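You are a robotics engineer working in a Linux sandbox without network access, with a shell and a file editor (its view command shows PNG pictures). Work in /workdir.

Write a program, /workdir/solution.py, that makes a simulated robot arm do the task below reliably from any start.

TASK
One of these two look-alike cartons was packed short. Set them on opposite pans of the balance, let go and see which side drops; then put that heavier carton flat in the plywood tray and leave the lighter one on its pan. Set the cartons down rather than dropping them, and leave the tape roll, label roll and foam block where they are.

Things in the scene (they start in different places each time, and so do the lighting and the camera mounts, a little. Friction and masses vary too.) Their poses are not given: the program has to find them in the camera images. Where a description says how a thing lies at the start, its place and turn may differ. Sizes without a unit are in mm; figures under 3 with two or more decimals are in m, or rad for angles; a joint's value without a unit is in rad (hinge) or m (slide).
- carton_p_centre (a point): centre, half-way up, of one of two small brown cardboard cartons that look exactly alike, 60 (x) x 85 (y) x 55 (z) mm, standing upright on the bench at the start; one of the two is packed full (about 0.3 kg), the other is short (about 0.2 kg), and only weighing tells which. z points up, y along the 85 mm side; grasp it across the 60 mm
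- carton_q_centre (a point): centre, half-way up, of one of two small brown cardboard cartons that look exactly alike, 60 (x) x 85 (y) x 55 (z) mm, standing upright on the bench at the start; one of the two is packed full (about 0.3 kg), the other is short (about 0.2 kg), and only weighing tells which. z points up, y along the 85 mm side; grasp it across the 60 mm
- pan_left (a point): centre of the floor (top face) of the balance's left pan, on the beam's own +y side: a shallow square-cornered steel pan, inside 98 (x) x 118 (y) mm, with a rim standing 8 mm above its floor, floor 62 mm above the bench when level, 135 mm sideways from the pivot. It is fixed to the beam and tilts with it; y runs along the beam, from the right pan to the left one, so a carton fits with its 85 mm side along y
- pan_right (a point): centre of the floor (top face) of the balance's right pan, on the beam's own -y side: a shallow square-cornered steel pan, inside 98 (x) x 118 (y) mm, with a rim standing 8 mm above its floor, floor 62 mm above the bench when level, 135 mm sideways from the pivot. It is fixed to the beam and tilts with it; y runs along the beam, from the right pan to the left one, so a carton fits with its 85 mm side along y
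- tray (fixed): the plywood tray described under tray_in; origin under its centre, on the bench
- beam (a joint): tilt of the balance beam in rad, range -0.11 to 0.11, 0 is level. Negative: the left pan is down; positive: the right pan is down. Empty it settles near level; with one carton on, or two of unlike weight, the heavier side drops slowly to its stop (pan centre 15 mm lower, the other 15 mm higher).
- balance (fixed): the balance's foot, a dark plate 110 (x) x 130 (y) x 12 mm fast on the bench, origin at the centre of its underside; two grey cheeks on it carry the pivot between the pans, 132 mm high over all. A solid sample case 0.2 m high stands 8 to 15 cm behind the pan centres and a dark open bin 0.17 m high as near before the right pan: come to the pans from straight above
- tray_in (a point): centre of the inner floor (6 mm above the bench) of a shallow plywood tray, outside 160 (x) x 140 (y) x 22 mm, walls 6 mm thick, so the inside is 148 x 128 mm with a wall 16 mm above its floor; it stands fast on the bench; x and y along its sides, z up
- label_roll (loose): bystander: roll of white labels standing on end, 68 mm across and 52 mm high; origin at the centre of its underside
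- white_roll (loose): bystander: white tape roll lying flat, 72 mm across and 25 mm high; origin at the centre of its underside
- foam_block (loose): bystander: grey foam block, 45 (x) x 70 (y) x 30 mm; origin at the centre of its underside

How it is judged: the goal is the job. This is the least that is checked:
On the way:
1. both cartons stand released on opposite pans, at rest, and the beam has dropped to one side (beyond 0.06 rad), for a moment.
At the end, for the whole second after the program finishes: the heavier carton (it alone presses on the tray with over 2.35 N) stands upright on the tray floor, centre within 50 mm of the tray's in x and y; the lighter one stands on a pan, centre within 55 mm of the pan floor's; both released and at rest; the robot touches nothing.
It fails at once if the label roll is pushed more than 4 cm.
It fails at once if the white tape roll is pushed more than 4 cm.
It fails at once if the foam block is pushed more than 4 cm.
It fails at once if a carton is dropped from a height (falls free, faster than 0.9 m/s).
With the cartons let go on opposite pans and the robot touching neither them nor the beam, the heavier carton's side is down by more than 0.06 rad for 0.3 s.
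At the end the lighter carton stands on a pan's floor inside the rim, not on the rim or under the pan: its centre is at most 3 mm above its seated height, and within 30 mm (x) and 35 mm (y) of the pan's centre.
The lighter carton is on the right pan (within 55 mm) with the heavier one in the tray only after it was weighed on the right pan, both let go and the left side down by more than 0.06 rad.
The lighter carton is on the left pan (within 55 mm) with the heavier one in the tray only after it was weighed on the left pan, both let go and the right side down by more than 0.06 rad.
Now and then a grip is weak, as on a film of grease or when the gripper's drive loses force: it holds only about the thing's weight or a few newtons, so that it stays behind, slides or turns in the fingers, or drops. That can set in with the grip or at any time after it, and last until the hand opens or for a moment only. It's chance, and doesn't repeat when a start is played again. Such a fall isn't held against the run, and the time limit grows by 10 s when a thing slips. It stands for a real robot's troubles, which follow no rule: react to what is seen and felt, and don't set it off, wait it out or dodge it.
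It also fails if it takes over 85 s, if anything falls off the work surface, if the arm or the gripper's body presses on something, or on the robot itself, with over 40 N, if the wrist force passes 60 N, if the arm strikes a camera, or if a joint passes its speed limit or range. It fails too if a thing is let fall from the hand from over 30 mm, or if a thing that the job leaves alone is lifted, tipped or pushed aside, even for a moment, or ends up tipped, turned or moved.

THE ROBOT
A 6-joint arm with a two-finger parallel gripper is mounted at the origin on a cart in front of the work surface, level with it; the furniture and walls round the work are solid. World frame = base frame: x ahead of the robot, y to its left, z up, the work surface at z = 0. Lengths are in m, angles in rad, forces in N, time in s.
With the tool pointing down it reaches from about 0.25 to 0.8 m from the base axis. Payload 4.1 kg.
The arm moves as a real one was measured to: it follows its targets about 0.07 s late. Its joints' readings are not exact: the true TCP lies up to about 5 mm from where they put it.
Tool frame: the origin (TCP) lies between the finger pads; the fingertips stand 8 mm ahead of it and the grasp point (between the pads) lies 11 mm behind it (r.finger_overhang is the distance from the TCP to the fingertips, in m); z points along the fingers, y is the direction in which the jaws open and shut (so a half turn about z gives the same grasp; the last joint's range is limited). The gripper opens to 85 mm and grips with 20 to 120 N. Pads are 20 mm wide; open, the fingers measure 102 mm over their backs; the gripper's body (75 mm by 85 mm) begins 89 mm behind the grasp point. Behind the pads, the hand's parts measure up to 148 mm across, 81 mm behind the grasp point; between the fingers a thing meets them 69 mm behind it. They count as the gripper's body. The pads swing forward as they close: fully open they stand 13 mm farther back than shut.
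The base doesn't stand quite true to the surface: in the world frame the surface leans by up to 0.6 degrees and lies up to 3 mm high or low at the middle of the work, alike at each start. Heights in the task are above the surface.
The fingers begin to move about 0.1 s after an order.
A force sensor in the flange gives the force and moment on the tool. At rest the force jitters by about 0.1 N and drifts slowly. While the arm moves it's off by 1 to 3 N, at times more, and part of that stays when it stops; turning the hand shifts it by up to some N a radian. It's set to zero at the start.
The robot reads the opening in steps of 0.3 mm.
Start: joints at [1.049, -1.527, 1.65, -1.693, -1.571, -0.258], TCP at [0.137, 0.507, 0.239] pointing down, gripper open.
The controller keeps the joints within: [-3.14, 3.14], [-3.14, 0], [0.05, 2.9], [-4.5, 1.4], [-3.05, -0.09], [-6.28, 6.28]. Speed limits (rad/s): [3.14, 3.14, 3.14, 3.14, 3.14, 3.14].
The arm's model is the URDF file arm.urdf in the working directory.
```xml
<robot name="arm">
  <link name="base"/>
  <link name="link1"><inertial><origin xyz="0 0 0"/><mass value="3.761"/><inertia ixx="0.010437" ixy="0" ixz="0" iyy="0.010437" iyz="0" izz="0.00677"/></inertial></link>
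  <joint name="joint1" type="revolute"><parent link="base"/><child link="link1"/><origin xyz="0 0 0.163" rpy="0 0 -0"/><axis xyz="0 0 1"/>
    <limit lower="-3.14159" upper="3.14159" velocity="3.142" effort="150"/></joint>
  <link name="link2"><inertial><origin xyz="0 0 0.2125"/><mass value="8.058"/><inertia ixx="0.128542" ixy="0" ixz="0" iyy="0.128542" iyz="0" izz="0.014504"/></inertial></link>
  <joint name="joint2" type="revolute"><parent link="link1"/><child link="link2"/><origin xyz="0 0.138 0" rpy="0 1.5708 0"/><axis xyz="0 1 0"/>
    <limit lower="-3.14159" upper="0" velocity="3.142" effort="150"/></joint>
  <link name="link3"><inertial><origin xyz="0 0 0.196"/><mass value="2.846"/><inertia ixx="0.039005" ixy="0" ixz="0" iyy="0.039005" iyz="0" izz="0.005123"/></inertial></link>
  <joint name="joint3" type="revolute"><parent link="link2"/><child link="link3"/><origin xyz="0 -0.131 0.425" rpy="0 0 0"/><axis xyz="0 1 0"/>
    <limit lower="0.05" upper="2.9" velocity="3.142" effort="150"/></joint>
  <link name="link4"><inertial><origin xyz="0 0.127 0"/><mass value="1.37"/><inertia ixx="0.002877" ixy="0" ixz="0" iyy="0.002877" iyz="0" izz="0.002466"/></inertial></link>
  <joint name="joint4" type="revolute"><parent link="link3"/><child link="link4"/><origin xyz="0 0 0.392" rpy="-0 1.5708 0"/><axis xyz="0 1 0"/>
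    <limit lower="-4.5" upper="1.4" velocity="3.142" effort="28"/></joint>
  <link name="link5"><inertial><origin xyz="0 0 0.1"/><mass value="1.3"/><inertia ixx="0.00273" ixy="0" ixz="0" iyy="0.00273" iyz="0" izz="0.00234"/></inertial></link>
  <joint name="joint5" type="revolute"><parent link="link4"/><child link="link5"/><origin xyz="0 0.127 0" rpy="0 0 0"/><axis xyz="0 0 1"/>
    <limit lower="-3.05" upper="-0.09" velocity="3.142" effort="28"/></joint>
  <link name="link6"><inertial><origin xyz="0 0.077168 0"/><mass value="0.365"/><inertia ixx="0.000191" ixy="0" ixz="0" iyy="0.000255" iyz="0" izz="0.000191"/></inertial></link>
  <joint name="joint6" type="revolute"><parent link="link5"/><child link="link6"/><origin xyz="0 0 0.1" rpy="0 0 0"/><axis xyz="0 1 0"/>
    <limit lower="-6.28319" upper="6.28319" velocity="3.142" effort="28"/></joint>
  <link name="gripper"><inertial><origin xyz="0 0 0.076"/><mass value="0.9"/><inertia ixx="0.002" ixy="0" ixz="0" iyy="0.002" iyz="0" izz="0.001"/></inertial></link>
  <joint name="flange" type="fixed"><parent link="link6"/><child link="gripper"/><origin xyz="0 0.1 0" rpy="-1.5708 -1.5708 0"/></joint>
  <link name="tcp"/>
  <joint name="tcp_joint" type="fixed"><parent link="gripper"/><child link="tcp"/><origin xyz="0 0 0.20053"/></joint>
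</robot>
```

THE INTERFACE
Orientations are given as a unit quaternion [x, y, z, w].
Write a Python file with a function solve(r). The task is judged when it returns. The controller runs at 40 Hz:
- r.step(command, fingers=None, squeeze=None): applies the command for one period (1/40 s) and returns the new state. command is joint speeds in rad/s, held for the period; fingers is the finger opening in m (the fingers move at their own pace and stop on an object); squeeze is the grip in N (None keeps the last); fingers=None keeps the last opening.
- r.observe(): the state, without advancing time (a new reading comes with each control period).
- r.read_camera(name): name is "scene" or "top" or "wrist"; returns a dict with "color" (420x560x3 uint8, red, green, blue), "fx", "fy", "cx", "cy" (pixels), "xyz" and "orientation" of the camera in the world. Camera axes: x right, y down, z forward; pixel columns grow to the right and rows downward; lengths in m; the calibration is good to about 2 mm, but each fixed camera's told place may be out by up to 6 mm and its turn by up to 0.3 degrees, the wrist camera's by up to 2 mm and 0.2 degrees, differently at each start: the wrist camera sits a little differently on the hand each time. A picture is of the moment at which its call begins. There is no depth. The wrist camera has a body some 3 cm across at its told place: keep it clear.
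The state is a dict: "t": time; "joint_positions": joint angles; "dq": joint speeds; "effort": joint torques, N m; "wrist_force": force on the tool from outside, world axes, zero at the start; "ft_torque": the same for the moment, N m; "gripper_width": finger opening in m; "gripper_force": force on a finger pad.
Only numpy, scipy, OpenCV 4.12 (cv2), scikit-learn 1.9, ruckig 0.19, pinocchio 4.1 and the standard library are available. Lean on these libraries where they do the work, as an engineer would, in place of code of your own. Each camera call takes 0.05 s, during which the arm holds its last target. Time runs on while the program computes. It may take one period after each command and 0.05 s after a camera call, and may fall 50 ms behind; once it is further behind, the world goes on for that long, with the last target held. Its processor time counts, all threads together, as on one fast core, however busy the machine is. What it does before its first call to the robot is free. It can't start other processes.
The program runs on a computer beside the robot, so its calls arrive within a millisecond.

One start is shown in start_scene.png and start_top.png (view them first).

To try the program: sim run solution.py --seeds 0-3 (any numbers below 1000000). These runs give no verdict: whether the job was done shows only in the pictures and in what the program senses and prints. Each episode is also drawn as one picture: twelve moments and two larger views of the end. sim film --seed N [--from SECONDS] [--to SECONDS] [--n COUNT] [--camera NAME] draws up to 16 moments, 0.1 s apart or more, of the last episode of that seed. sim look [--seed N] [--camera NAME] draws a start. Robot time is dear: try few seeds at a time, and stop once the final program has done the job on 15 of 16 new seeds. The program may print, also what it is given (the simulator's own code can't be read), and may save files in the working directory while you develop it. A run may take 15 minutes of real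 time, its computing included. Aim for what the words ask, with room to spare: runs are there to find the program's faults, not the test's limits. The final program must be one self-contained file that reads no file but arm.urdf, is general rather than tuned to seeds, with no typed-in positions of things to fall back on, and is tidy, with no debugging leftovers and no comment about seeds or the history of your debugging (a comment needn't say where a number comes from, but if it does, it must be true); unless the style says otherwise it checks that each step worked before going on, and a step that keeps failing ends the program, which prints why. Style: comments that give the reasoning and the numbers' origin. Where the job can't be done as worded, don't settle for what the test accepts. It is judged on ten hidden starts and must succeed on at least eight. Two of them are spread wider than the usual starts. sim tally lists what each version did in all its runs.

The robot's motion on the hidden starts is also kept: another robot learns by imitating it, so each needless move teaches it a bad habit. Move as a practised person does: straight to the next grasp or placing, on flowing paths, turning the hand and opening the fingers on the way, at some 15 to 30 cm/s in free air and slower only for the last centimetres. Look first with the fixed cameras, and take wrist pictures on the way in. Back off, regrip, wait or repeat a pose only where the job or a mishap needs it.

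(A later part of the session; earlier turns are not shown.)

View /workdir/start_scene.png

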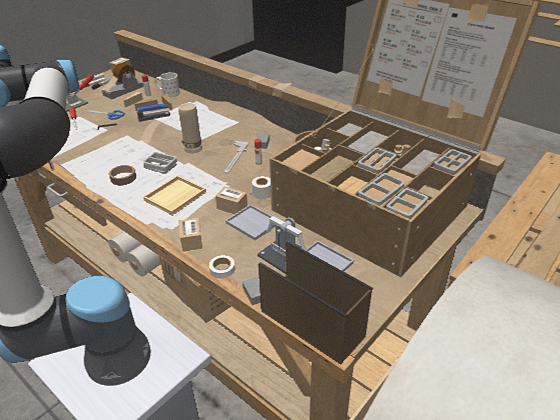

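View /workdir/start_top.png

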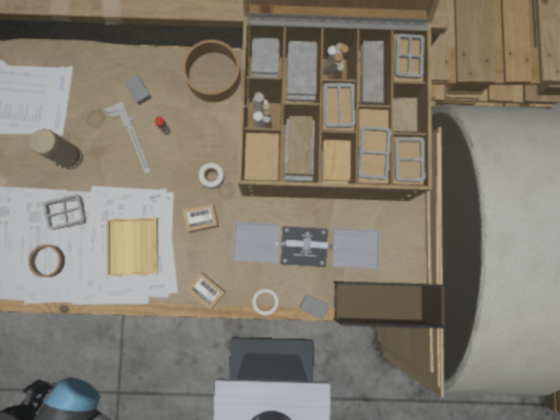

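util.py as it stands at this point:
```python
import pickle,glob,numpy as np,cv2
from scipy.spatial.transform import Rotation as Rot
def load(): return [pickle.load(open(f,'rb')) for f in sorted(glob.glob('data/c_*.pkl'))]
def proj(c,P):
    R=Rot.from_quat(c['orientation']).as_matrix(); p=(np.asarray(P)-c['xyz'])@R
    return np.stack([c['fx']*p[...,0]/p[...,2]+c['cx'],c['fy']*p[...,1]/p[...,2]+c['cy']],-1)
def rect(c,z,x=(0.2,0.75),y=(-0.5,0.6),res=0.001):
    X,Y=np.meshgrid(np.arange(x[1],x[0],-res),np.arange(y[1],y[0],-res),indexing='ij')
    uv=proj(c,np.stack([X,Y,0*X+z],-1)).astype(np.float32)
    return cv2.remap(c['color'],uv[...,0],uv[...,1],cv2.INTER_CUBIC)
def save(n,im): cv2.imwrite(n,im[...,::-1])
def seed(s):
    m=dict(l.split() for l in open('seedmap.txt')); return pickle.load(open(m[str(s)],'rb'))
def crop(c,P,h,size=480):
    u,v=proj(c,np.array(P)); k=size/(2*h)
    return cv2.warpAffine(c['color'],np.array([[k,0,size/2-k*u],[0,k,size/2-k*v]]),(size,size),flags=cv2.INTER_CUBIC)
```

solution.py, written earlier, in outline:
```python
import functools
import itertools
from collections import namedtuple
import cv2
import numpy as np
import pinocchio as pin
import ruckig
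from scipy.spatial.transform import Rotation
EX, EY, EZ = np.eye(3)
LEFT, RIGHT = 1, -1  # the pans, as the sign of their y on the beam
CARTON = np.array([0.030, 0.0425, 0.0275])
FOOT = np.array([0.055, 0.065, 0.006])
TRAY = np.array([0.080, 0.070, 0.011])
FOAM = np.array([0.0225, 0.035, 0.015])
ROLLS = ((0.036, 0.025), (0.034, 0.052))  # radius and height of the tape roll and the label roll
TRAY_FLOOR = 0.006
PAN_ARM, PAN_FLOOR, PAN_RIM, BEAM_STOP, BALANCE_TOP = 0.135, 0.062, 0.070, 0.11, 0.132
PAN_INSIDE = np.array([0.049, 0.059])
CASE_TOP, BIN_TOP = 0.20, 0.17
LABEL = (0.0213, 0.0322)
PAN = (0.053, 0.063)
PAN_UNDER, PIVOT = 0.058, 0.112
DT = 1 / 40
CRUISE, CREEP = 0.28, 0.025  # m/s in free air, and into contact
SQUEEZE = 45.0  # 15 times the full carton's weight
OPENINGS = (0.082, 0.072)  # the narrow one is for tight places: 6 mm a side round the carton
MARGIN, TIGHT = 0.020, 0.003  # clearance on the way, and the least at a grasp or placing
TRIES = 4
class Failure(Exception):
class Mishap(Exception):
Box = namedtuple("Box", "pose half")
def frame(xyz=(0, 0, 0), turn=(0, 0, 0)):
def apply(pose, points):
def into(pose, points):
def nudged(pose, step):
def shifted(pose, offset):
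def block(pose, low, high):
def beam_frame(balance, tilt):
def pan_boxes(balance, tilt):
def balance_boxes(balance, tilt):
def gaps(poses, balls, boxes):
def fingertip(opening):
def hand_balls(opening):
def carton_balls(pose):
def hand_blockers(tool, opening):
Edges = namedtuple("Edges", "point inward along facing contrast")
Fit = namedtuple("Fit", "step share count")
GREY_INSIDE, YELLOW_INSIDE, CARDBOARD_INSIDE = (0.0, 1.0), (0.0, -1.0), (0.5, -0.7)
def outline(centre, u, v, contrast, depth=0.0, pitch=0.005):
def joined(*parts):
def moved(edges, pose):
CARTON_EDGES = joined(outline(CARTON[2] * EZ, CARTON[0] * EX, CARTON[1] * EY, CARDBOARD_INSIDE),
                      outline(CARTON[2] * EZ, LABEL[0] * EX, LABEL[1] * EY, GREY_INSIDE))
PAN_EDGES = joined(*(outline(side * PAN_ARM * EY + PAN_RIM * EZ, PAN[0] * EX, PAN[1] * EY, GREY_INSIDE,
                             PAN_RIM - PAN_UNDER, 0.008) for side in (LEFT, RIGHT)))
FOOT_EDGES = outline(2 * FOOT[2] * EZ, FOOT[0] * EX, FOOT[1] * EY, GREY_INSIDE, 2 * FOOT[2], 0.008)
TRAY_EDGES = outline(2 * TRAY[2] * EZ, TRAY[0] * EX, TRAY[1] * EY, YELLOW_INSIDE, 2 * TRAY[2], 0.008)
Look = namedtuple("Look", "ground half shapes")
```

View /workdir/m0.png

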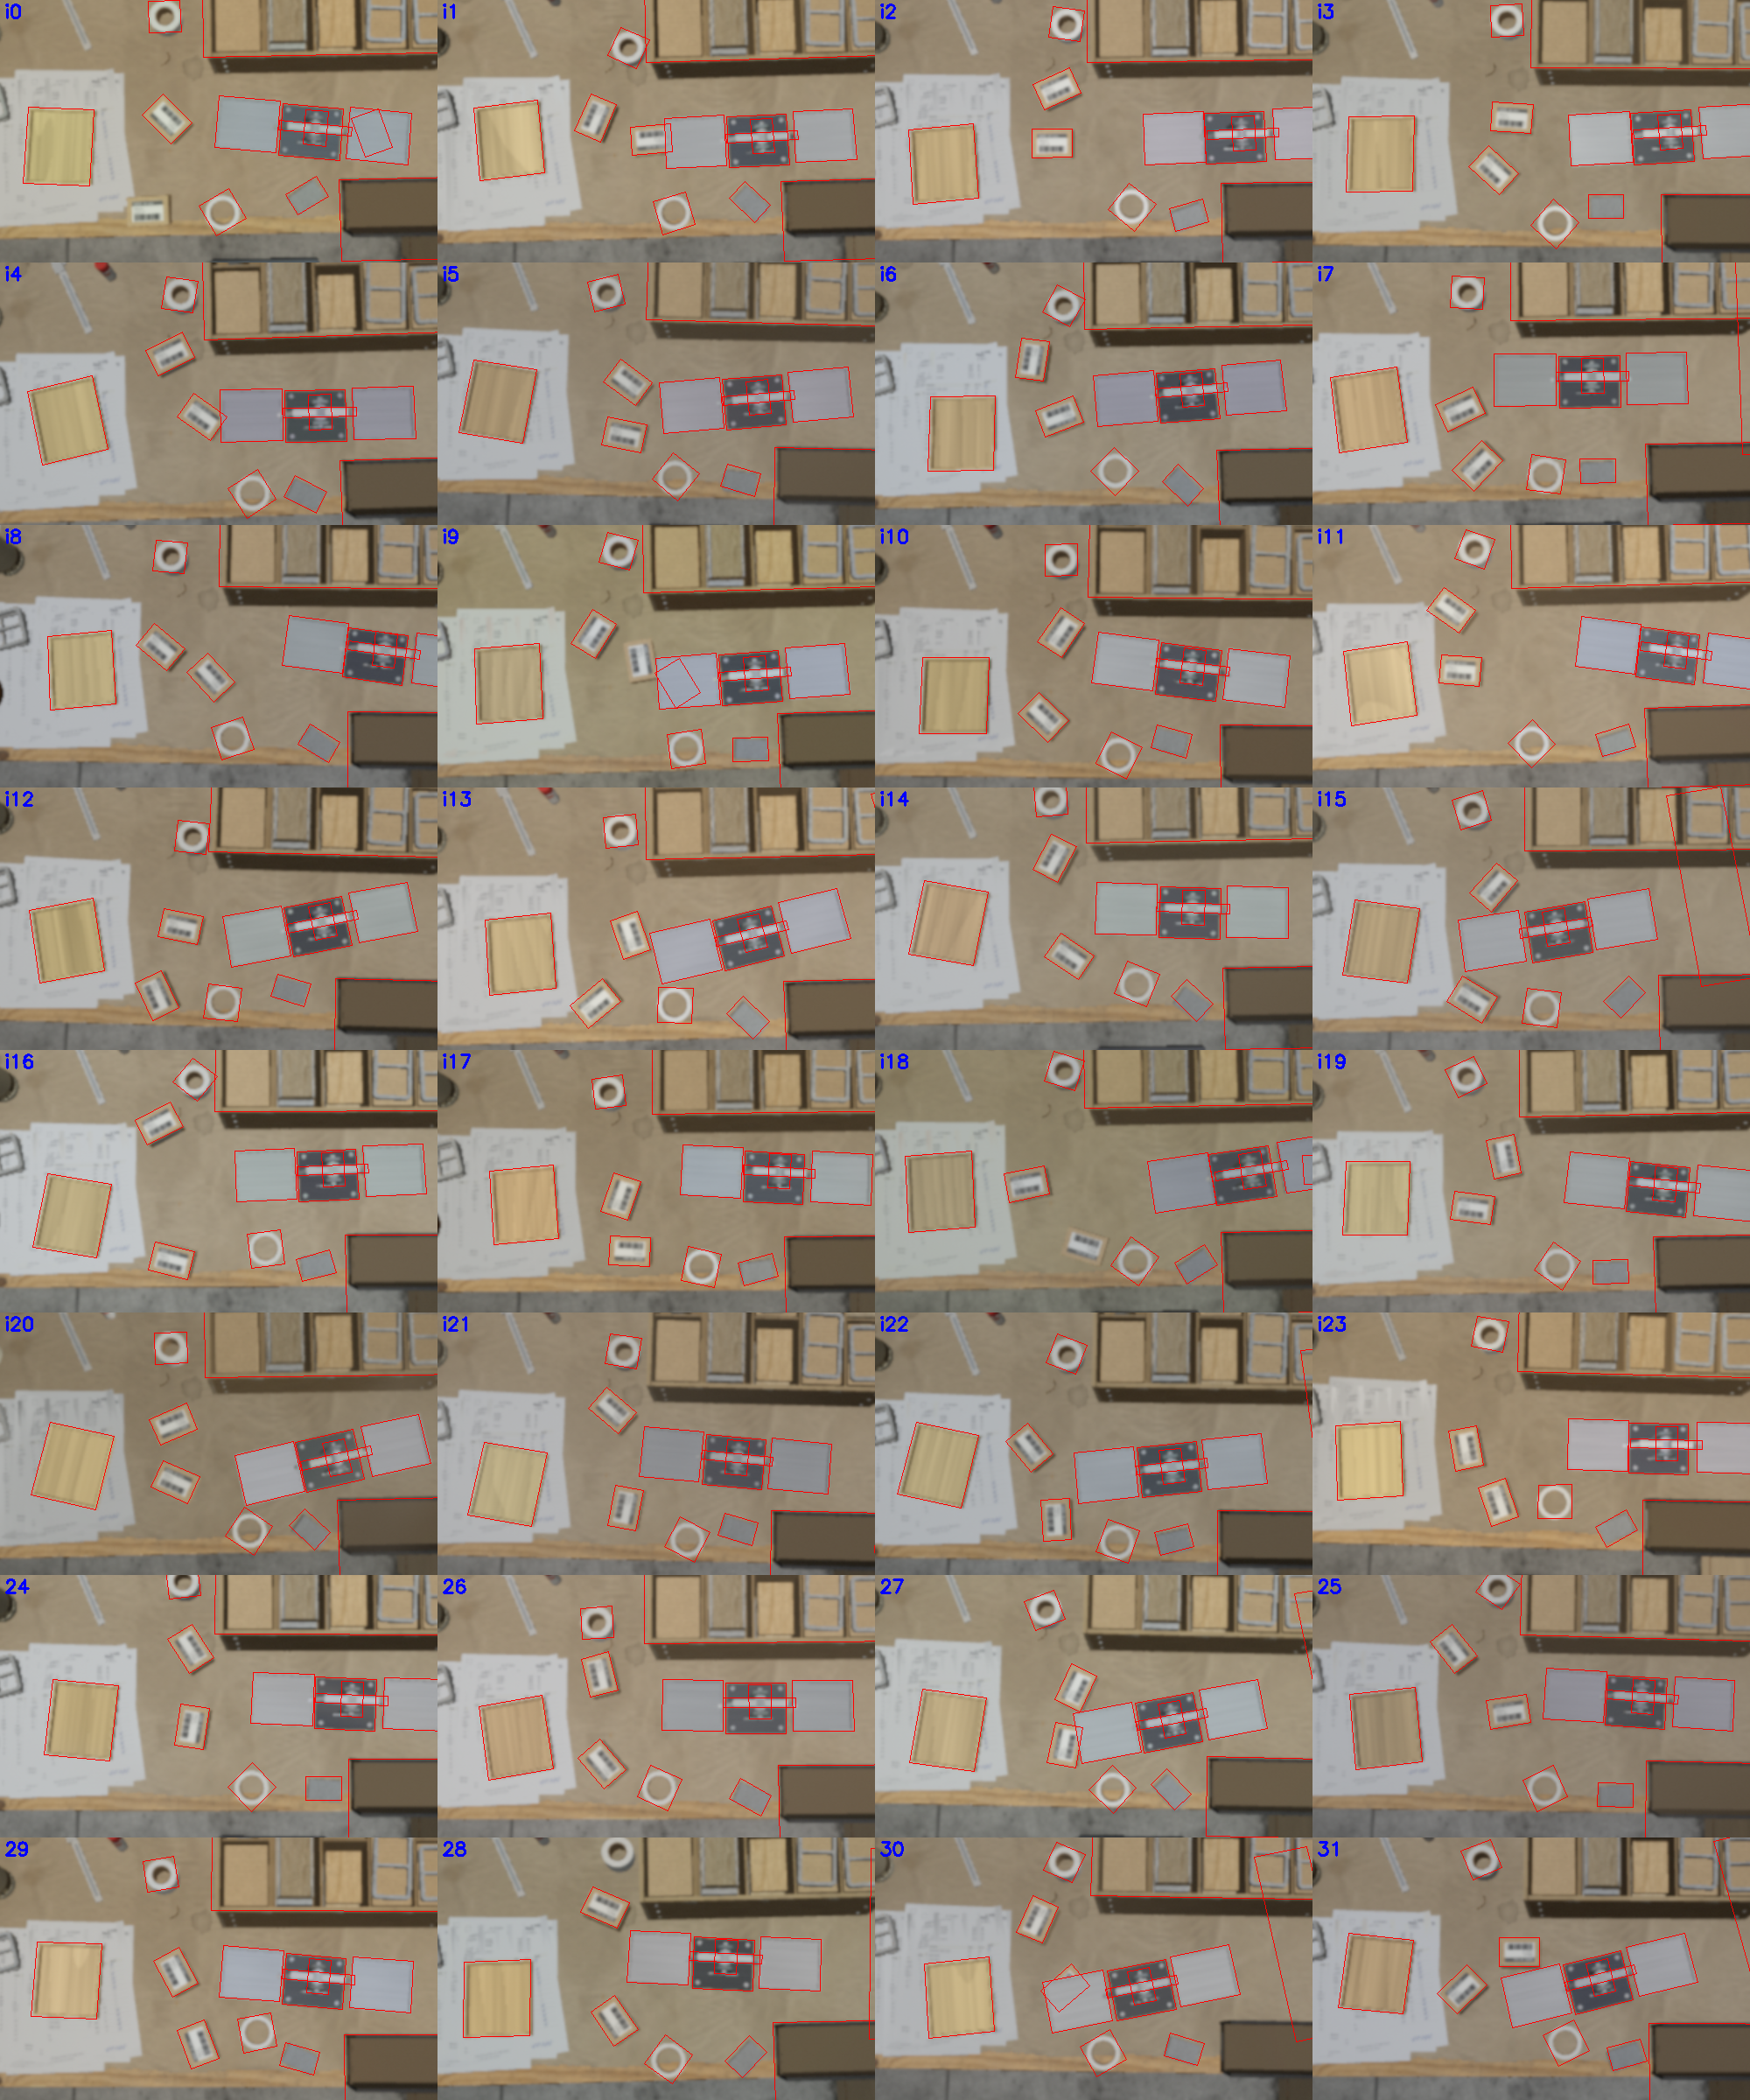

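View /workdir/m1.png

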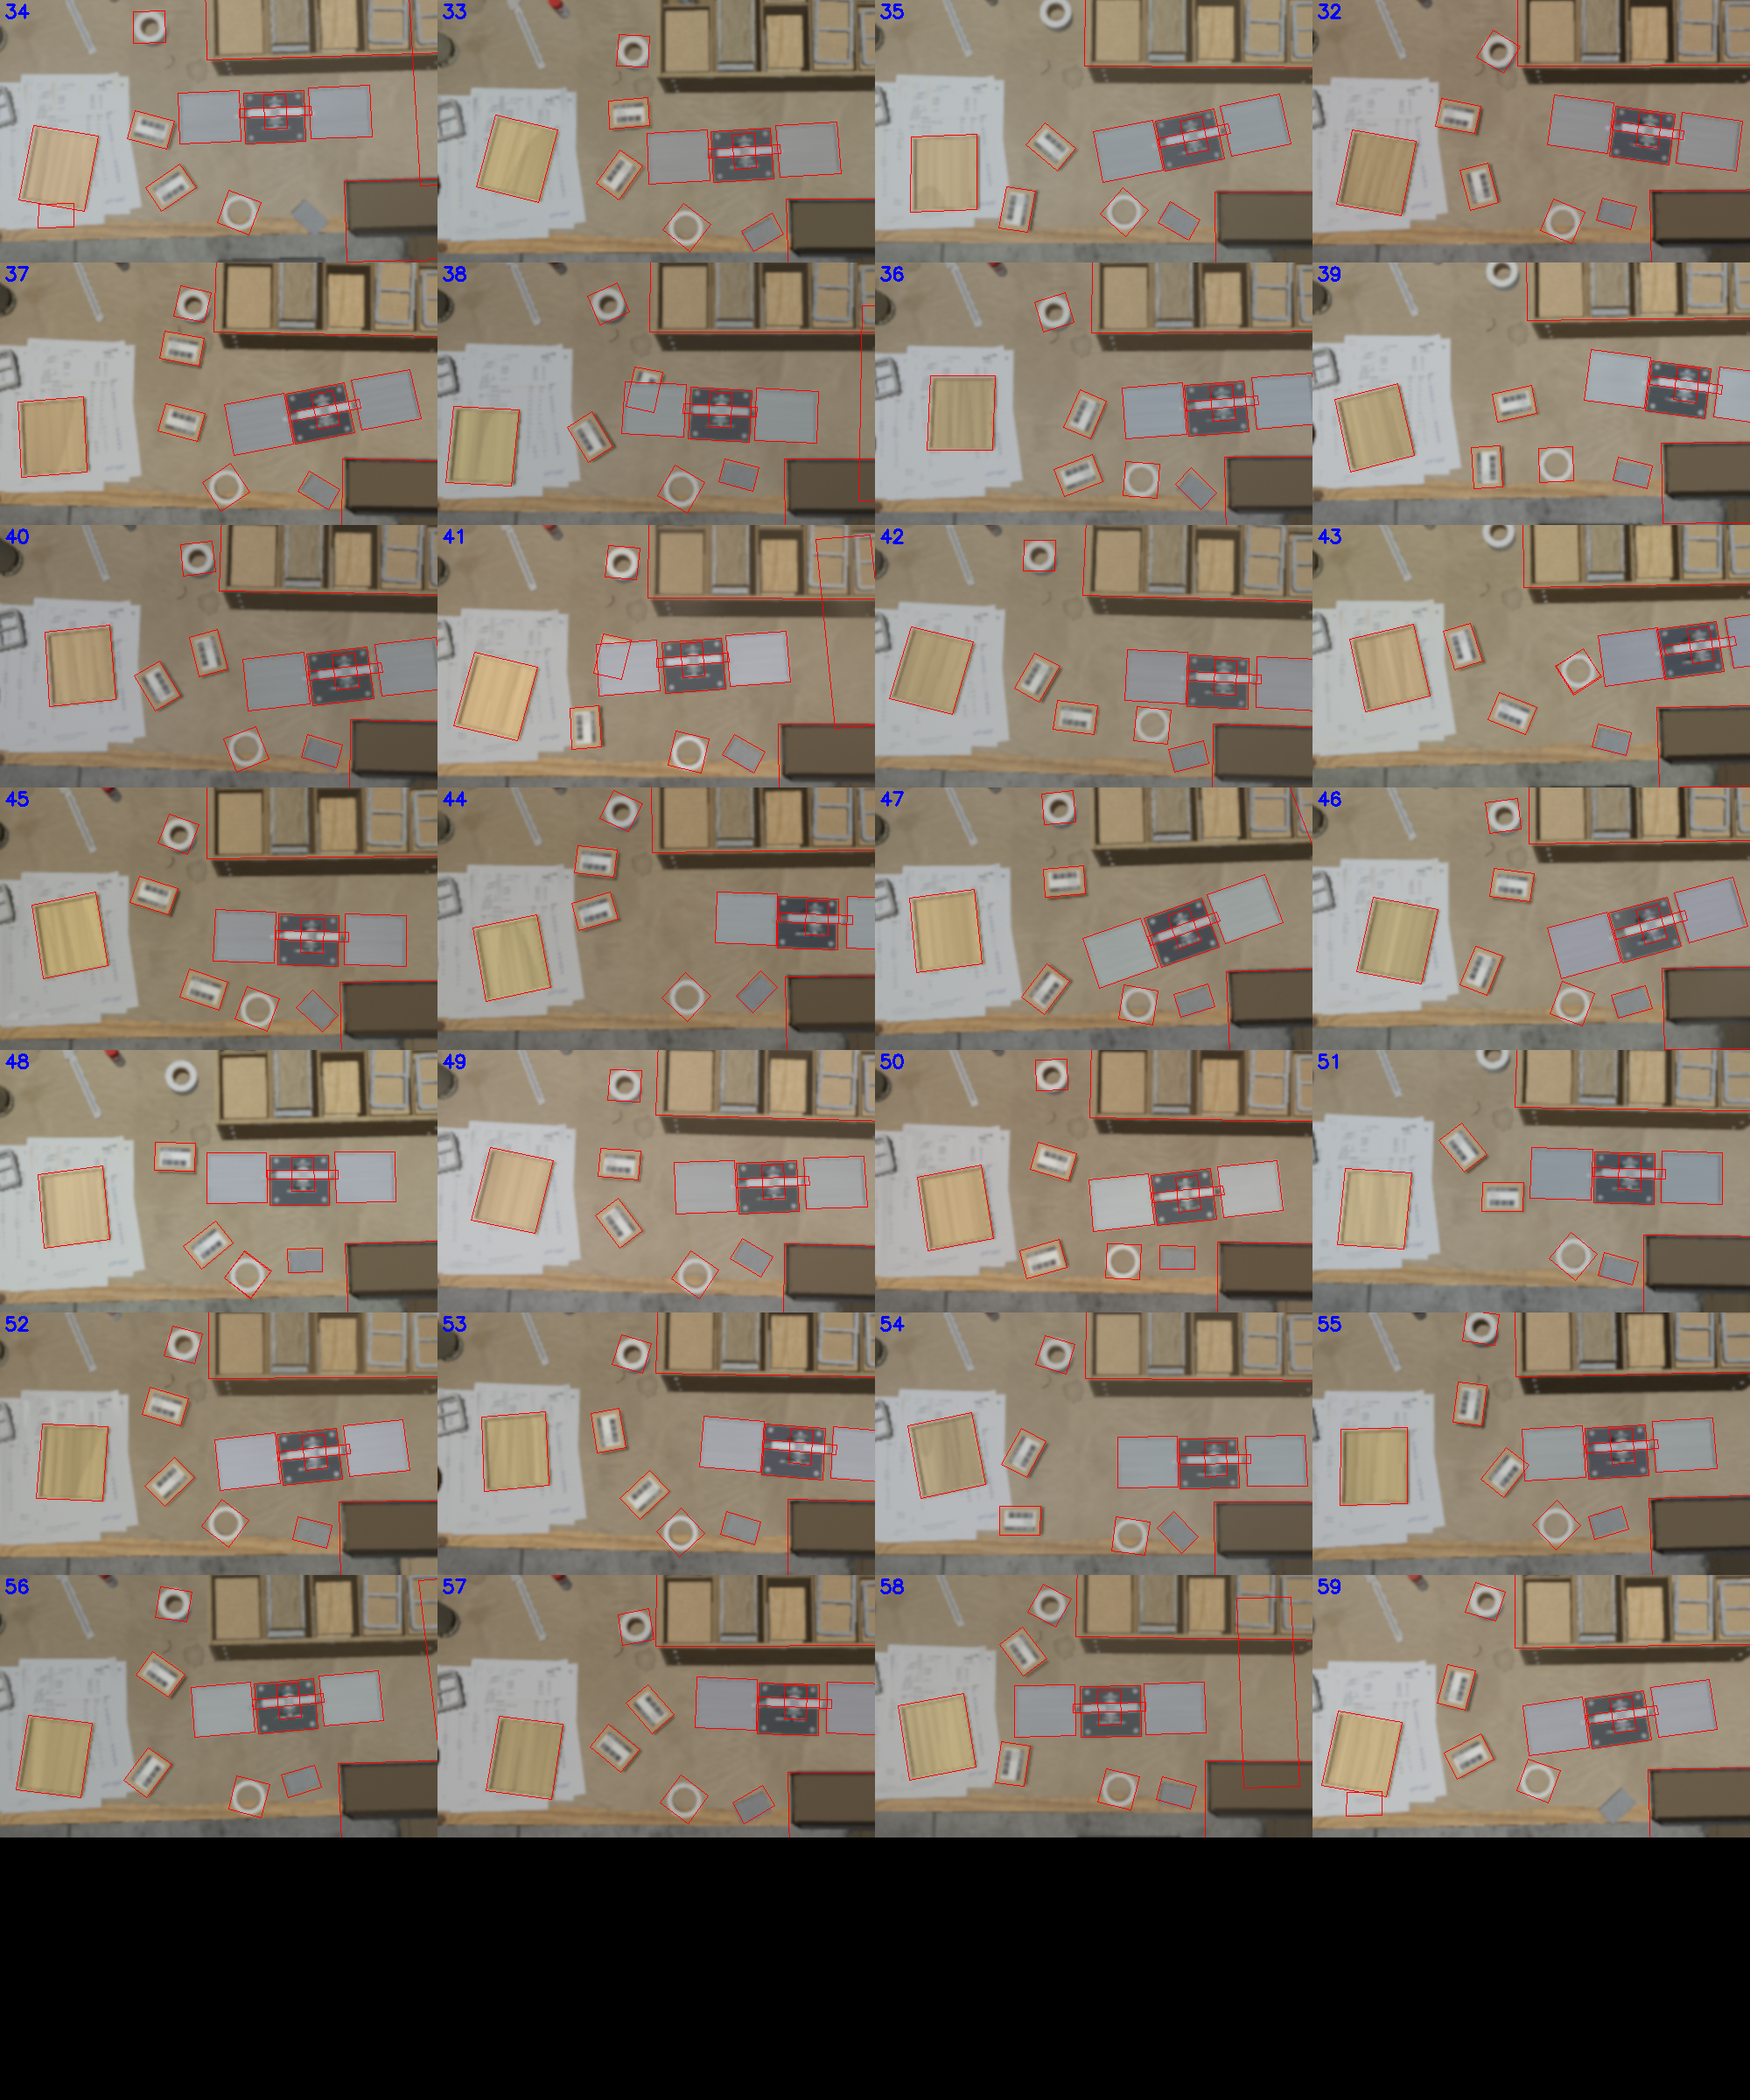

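```bash
cd /workdir; cat > an.py <<'E'
from util import *
import time, solution as S
from solution import *
LAB=outline(CARTON[2] * EZ, LABEL[0] * EX, LABEL[1] * EY, GREY_INSIDE)
FE=outline(FOAM[2]*EZ,FOAM[0]*EX,FOAM[1]*EY,GREY_INSIDE,.03)
for k,f in enumerate(sorted(glob.glob('data/c_*.pkl'))):
    d=pickle.load(open(f,'rb')); b=Bench(d['top']); top=View(d['top']); o=[]
    for g,s in top.find(CARTON_LOOK, REACH, .055, 0.004, turns(12), 3):
        p,fit=top.refine(CARTON_EDGES, shifted(g, -CARTON[2] * EZ), 0.006, boxes=pan_boxes(b.balance,0))
        p,f2=top.refine(LAB, shifted(g, -CARTON[2] * EZ), 0.006, boxes=pan_boxes(b.balance,0))
        o.append('%.2f %.2f %3d %.2f |'%(s,fit.share,fit.count,f2.share))
    for g,s in top.find(FOAM_LOOK, REACH, 2 * FOAM[2], 0.006, turns(15, 0, 180),3):
        p,fit=top.refine(FE, shifted(g, -FOAM[2] * EZ), 0.006); o.append('%.2f %.2f;'%(s,fit.share))
    print(k,*o)
E
python3 an.py
```

```text
0 0.91 1.00  98 1.00 | 0.84 0.80  78 1.00 | 0.77 0.41  40 1.00 | 0.95 1.00; 0.73 0.72; 0.69 0.78;
1 0.86 1.00  98 1.00 | 0.71 0.38  37 0.93 | 0.67 0.99  71 1.00 | 0.91 1.00; 0.65 0.26; 0.64 0.43;
2 0.92 1.00  98 1.00 | 0.88 1.00  98 1.00 | 0.71 0.45  44 1.00 | 0.88 1.00; 0.78 0.17; 0.76 0.00;
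3 0.91 1.00  98 1.00 | 0.88 1.00  98 1.00 | 0.78 0.41  40 1.00 | 0.96 1.00; 0.67 0.41; 0.64 0.59;
4 0.90 1.00  89 1.00 | 0.88 1.00  98 1.00 | 0.71 0.44  43 1.00 | 0.87 1.00; 0.69 0.43; 0.67 0.46;
5 0.96 1.00  98 1.00 | 0.93 1.00  98 1.00 | 0.73 0.51  50 0.97 | 0.78 1.00; 0.71 0.63; 0.69 0.48;
6 0.93 1.00  98 1.00 | 0.87 1.00  98 1.00 | 0.67 0.46  45 0.97 | 0.82 0.98; 0.82 0.59; 0.75 0.59;
7 0.94 0.93  91 1.00 | 0.94 1.00  98 1.00 | 0.66 0.41  40 1.00 | 0.87 1.00; 0.71 0.46; 0.67 0.46;
8 0.93 1.00  98 1.00 | 0.90 1.00  98 1.00 | 0.68 0.41  40 0.90 | 0.89 1.00; 0.71 0.76; 0.69 0.43;
9 0.88 0.88  86 1.00 | 0.86 0.74  73 1.00 | 0.76 0.41  40 1.00 | 0.90 1.00; 0.70 0.61; 0.70 0.39;
10 0.91 1.00  98 1.00 | 0.87 1.00  98 1.00 | 0.77 0.41  40 1.00 | 0.96 1.00; 0.72 0.37; 0.70 0.39;
11 0.90 1.00  98 1.00 | 0.86 1.00  98 1.00 | 0.75 0.46  45 1.00 | 0.84 1.00; 0.72 0.61; 0.70 0.61;
12 0.94 1.00  98 1.00 | 0.88 0.82  80 1.00 | 0.76 0.41  40 1.00 | 0.96 1.00; 0.71 0.50; 0.69 0.37;
13 0.94 1.00  98 1.00 | 0.89 0.95  93 1.00 | 0.68 0.46  45 0.97 | 0.83 0.96; 0.71 0.30; 0.69 0.30;
14 0.94 1.00  98 1.00 | 0.91 1.00  98 1.00 | 0.65 0.45  44 0.95 | 0.76 0.89; 0.70 0.46; 0.69 0.43;
15 0.89 1.00  98 1.00 | 0.85 0.89  87 1.00 | 0.67 0.41  40 1.00 | 0.88 1.00; 0.69 0.50; 0.63 0.43;
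16 0.90 0.83  81 1.00 | 0.86 1.00  98 1.00 | 0.69 0.39  38 0.97 | 0.86 1.00; 0.80 0.41; 0.78 0.74;
17 0.91 1.00  98 1.00 | 0.89 1.00  98 1.00 | 0.73 0.42  41 1.00 | 0.86 1.00; 0.73 0.22; 0.72 0.37;
18 0.93 0.76  74 1.00 | 0.88 1.00  98 1.00 | 0.73 0.44  43 1.00 | 0.90 0.91; 0.79 0.67; 0.72 0.46;
19 0.94 0.96  94 1.00 | 0.92 1.00  98 1.00 | 0.74 0.41  40 1.00 | 0.84 1.00; 0.73 0.57; 0.72 0.35;
20 0.93 0.89  87 1.00 | 0.92 1.00  98 1.00 | 0.67 0.39  38 0.85 | 0.84 1.00; 0.68 0.28; 0.67 0.43;
21 0.94 1.00  98 1.00 | 0.92 1.00  98 1.00 | 0.67 0.39  38 0.95 | 0.91 0.96; 0.81 0.48; 0.76 0.46;
22 0.92 1.00  98 1.00 | 0.92 1.00  98 1.00 | 0.72 0.43  42 1.00 | 0.86 1.00; 0.69 0.54; 0.66 0.54;
23 0.93 1.00  98 1.00 | 0.87 1.00  98 1.00 | 0.68 0.38  37 1.00 | 0.87 1.00; 0.64 0.57; 0.61 0.41;
24 0.91 0.99  97 1.00 | 0.90 1.00  98 1.00 | 0.68 0.39  38 0.97 | 0.88 1.00; 0.73 0.33; 0.70 0.46;
25 0.93 1.00  98 1.00 | 0.90 1.00  98 1.00 | 0.69 0.42  41 0.90 | 0.89 1.00; 0.71 0.20; 0.70 0.22;
26 0.90 1.00  98 1.00 | 0.67 0.45  44 0.97 | 0.65 0.99  80 0.95 | 0.83 0.96; 0.83 0.67; 0.77 0.41;
27 0.92 1.00  98 1.00 | 0.78 1.00  98 1.00 | 0.75 0.53  52 1.00 | 0.78 1.00; 0.71 0.24; 0.70 0.24;
28 0.94 0.86  84 1.00 | 0.93 1.00  98 1.00 | 0.71 0.41  40 1.00 | 0.93 0.96; 0.76 0.59; 0.75 0.54;
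29 0.94 1.00  98 1.00 | 0.90 1.00  98 1.00 | 0.65 0.46  45 1.00 | 0.85 1.00; 0.66 0.48; 0.62 0.46;
30 0.89 1.00  98 1.00 | 0.67 0.40  39 0.97 | 0.60 0.28  27 0.68 | 0.87 1.00; 0.84 0.50; 0.80 0.57;
31 0.89 1.00  98 1.00 | 0.88 1.00  98 1.00 | 0.70 0.43  42 1.00 | 0.88 1.00; 0.64 0.46; 0.63 0.11;
32 0.92 1.00  98 1.00 | 0.90 1.00  98 1.00 | 0.66 0.44  43 0.97 | 0.80 0.43; 0.79 0.96; 0.71 0.46;
33 0.90 1.00  98 1.00 | 0.89 1.00  98 1.00 | 0.65 0.43  42 0.95 | 0.80 0.96; 0.69 0.39; 0.59 0.41;
34 0.92 1.00  98 1.00 | 0.68 0.44  43 1.00 | 0.67 0.88  86 1.00 | 0.88 0.98; 0.80 0.22; 0.78 0.30;
35 0.92 1.00  98 1.00 | 0.91 1.00  98 1.00 | 0.64 0.38  37 0.93 | 0.89 0.91; 0.79 0.46; 0.72 0.46;
36 0.93 1.00  98 1.00 | 0.88 1.00  98 1.00 | 0.66 0.39  38 0.93 | 0.83 0.98; 0.81 0.30; 0.74 0.30;
37 0.76 0.41  40 1.00 | 0.73 1.00  98 1.00 | 0.59 0.12  12 0.23 | 0.94 1.00; 0.72 0.33; 0.66 0.30;
38 0.93 0.98  96 1.00 | 0.91 1.00  98 1.00 | 0.69 0.44  43 1.00 | 0.84 0.93; 0.74 0.39; 0.72 0.30;
39 0.96 1.00  98 1.00 | 0.86 0.85  83 1.00 | 0.71 0.41  40 1.00 | 0.88 1.00; 0.78 0.43; 0.74 0.41;
40 0.92 1.00  98 1.00 | 0.78 1.00  98 1.00 | 0.70 0.44  43 1.00 | 0.85 0.98; 0.70 0.54; 0.69 0.48;
41 0.68 1.00  98 1.00 | 0.68 0.41  40 0.93 | 0.54 0.16  16 0.40 | 0.88 1.00; 0.75 0.41; 0.66 0.30;
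42 0.92 1.00  98 1.00 | 0.90 1.00  98 1.00 | 0.72 0.42  41 1.00 | 0.89 1.00; 0.71 0.63; 0.64 0.65;
43 0.94 1.00  98 1.00 | 0.88 1.00  98 1.00 | 0.73 0.44  43 1.00 | 0.88 1.00; 0.76 0.61; 0.69 0.35;
44 0.92 1.00  98 1.00 | 0.88 1.00  98 1.00 | 0.66 0.42  41 0.80 | 0.88 1.00; 0.67 0.46; 0.67 0.61;
45 0.92 1.00  98 1.00 | 0.88 1.00  98 1.00 | 0.74 0.41  40 1.00 | 0.94 1.00; 0.80 0.50; 0.75 0.43;
46 0.91 0.98  96 1.00 | 0.90 1.00  98 1.00 | 0.66 0.41  40 1.00 | 0.87 1.00; 0.65 0.41; 0.64 0.39;
47 0.91 1.00  98 1.00 | 0.89 1.00  98 1.00 | 0.71 0.43  42 1.00 | 0.87 1.00; 0.70 0.30; 0.66 0.50;
48 0.95 0.99  97 1.00 | 0.89 1.00  98 1.00 | 0.74 0.41  40 1.00 | 0.93 1.00; 0.76 0.61; 0.74 0.26;
49 0.93 1.00  98 1.00 | 0.91 1.00  98 1.00 | 0.75 0.41  40 1.00 | 0.95 1.00; 0.69 0.41; 0.69 0.35;
50 0.88 1.00  98 1.00 | 0.88 0.92  90 1.00 | 0.73 0.41  40 1.00 | 0.91 1.00; 0.70 0.35; 0.69 0.74;
51 0.95 1.00  98 1.00 | 0.92 1.00  98 1.00 | 0.72 0.46  45 0.97 | 0.81 1.00; 0.81 0.70; 0.79 0.52;
52 0.91 1.00  98 1.00 | 0.88 1.00  98 1.00 | 0.68 0.36  35 0.82 | 0.88 1.00; 0.72 0.33; 0.70 0.48;
53 0.92 1.00  98 1.00 | 0.87 1.00  98 1.00 | 0.67 0.40  39 1.00 | 0.87 1.00; 0.67 0.41; 0.59 0.30;
54 0.84 1.00  98 1.00 | 0.80 0.90  88 1.00 | 0.67 0.43  42 0.95 | 0.87 1.00; 0.67 0.41; 0.63 0.39;
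55 0.91 1.00  92 1.00 | 0.85 1.00  98 1.00 | 0.66 0.39  38 0.95 | 0.89 1.00; 0.68 0.52; 0.65 0.37;
56 0.91 1.00  98 1.00 | 0.78 0.41  40 1.00 | 0.76 1.00  98 1.00 | 0.96 1.00; 0.81 0.37; 0.77 0.30;
57 0.93 1.00  98 1.00 | 0.92 1.00  98 1.00 | 0.70 0.45  44 1.00 | 0.84 0.98; 0.79 0.37; 0.74 0.41;
58 0.91 1.00  98 1.00 | 0.73 0.47  46 1.00 | 0.68 0.99  97 1.00 | 0.83 1.00; 0.78 0.46; 0.73 0.33;
59 0.94 1.00  98 1.00 | 0.87 1.00  98 1.00 | 0.64 0.43  42 0.95 | 0.80 0.41; 0.79 0.91; 0.72 0.41;
```

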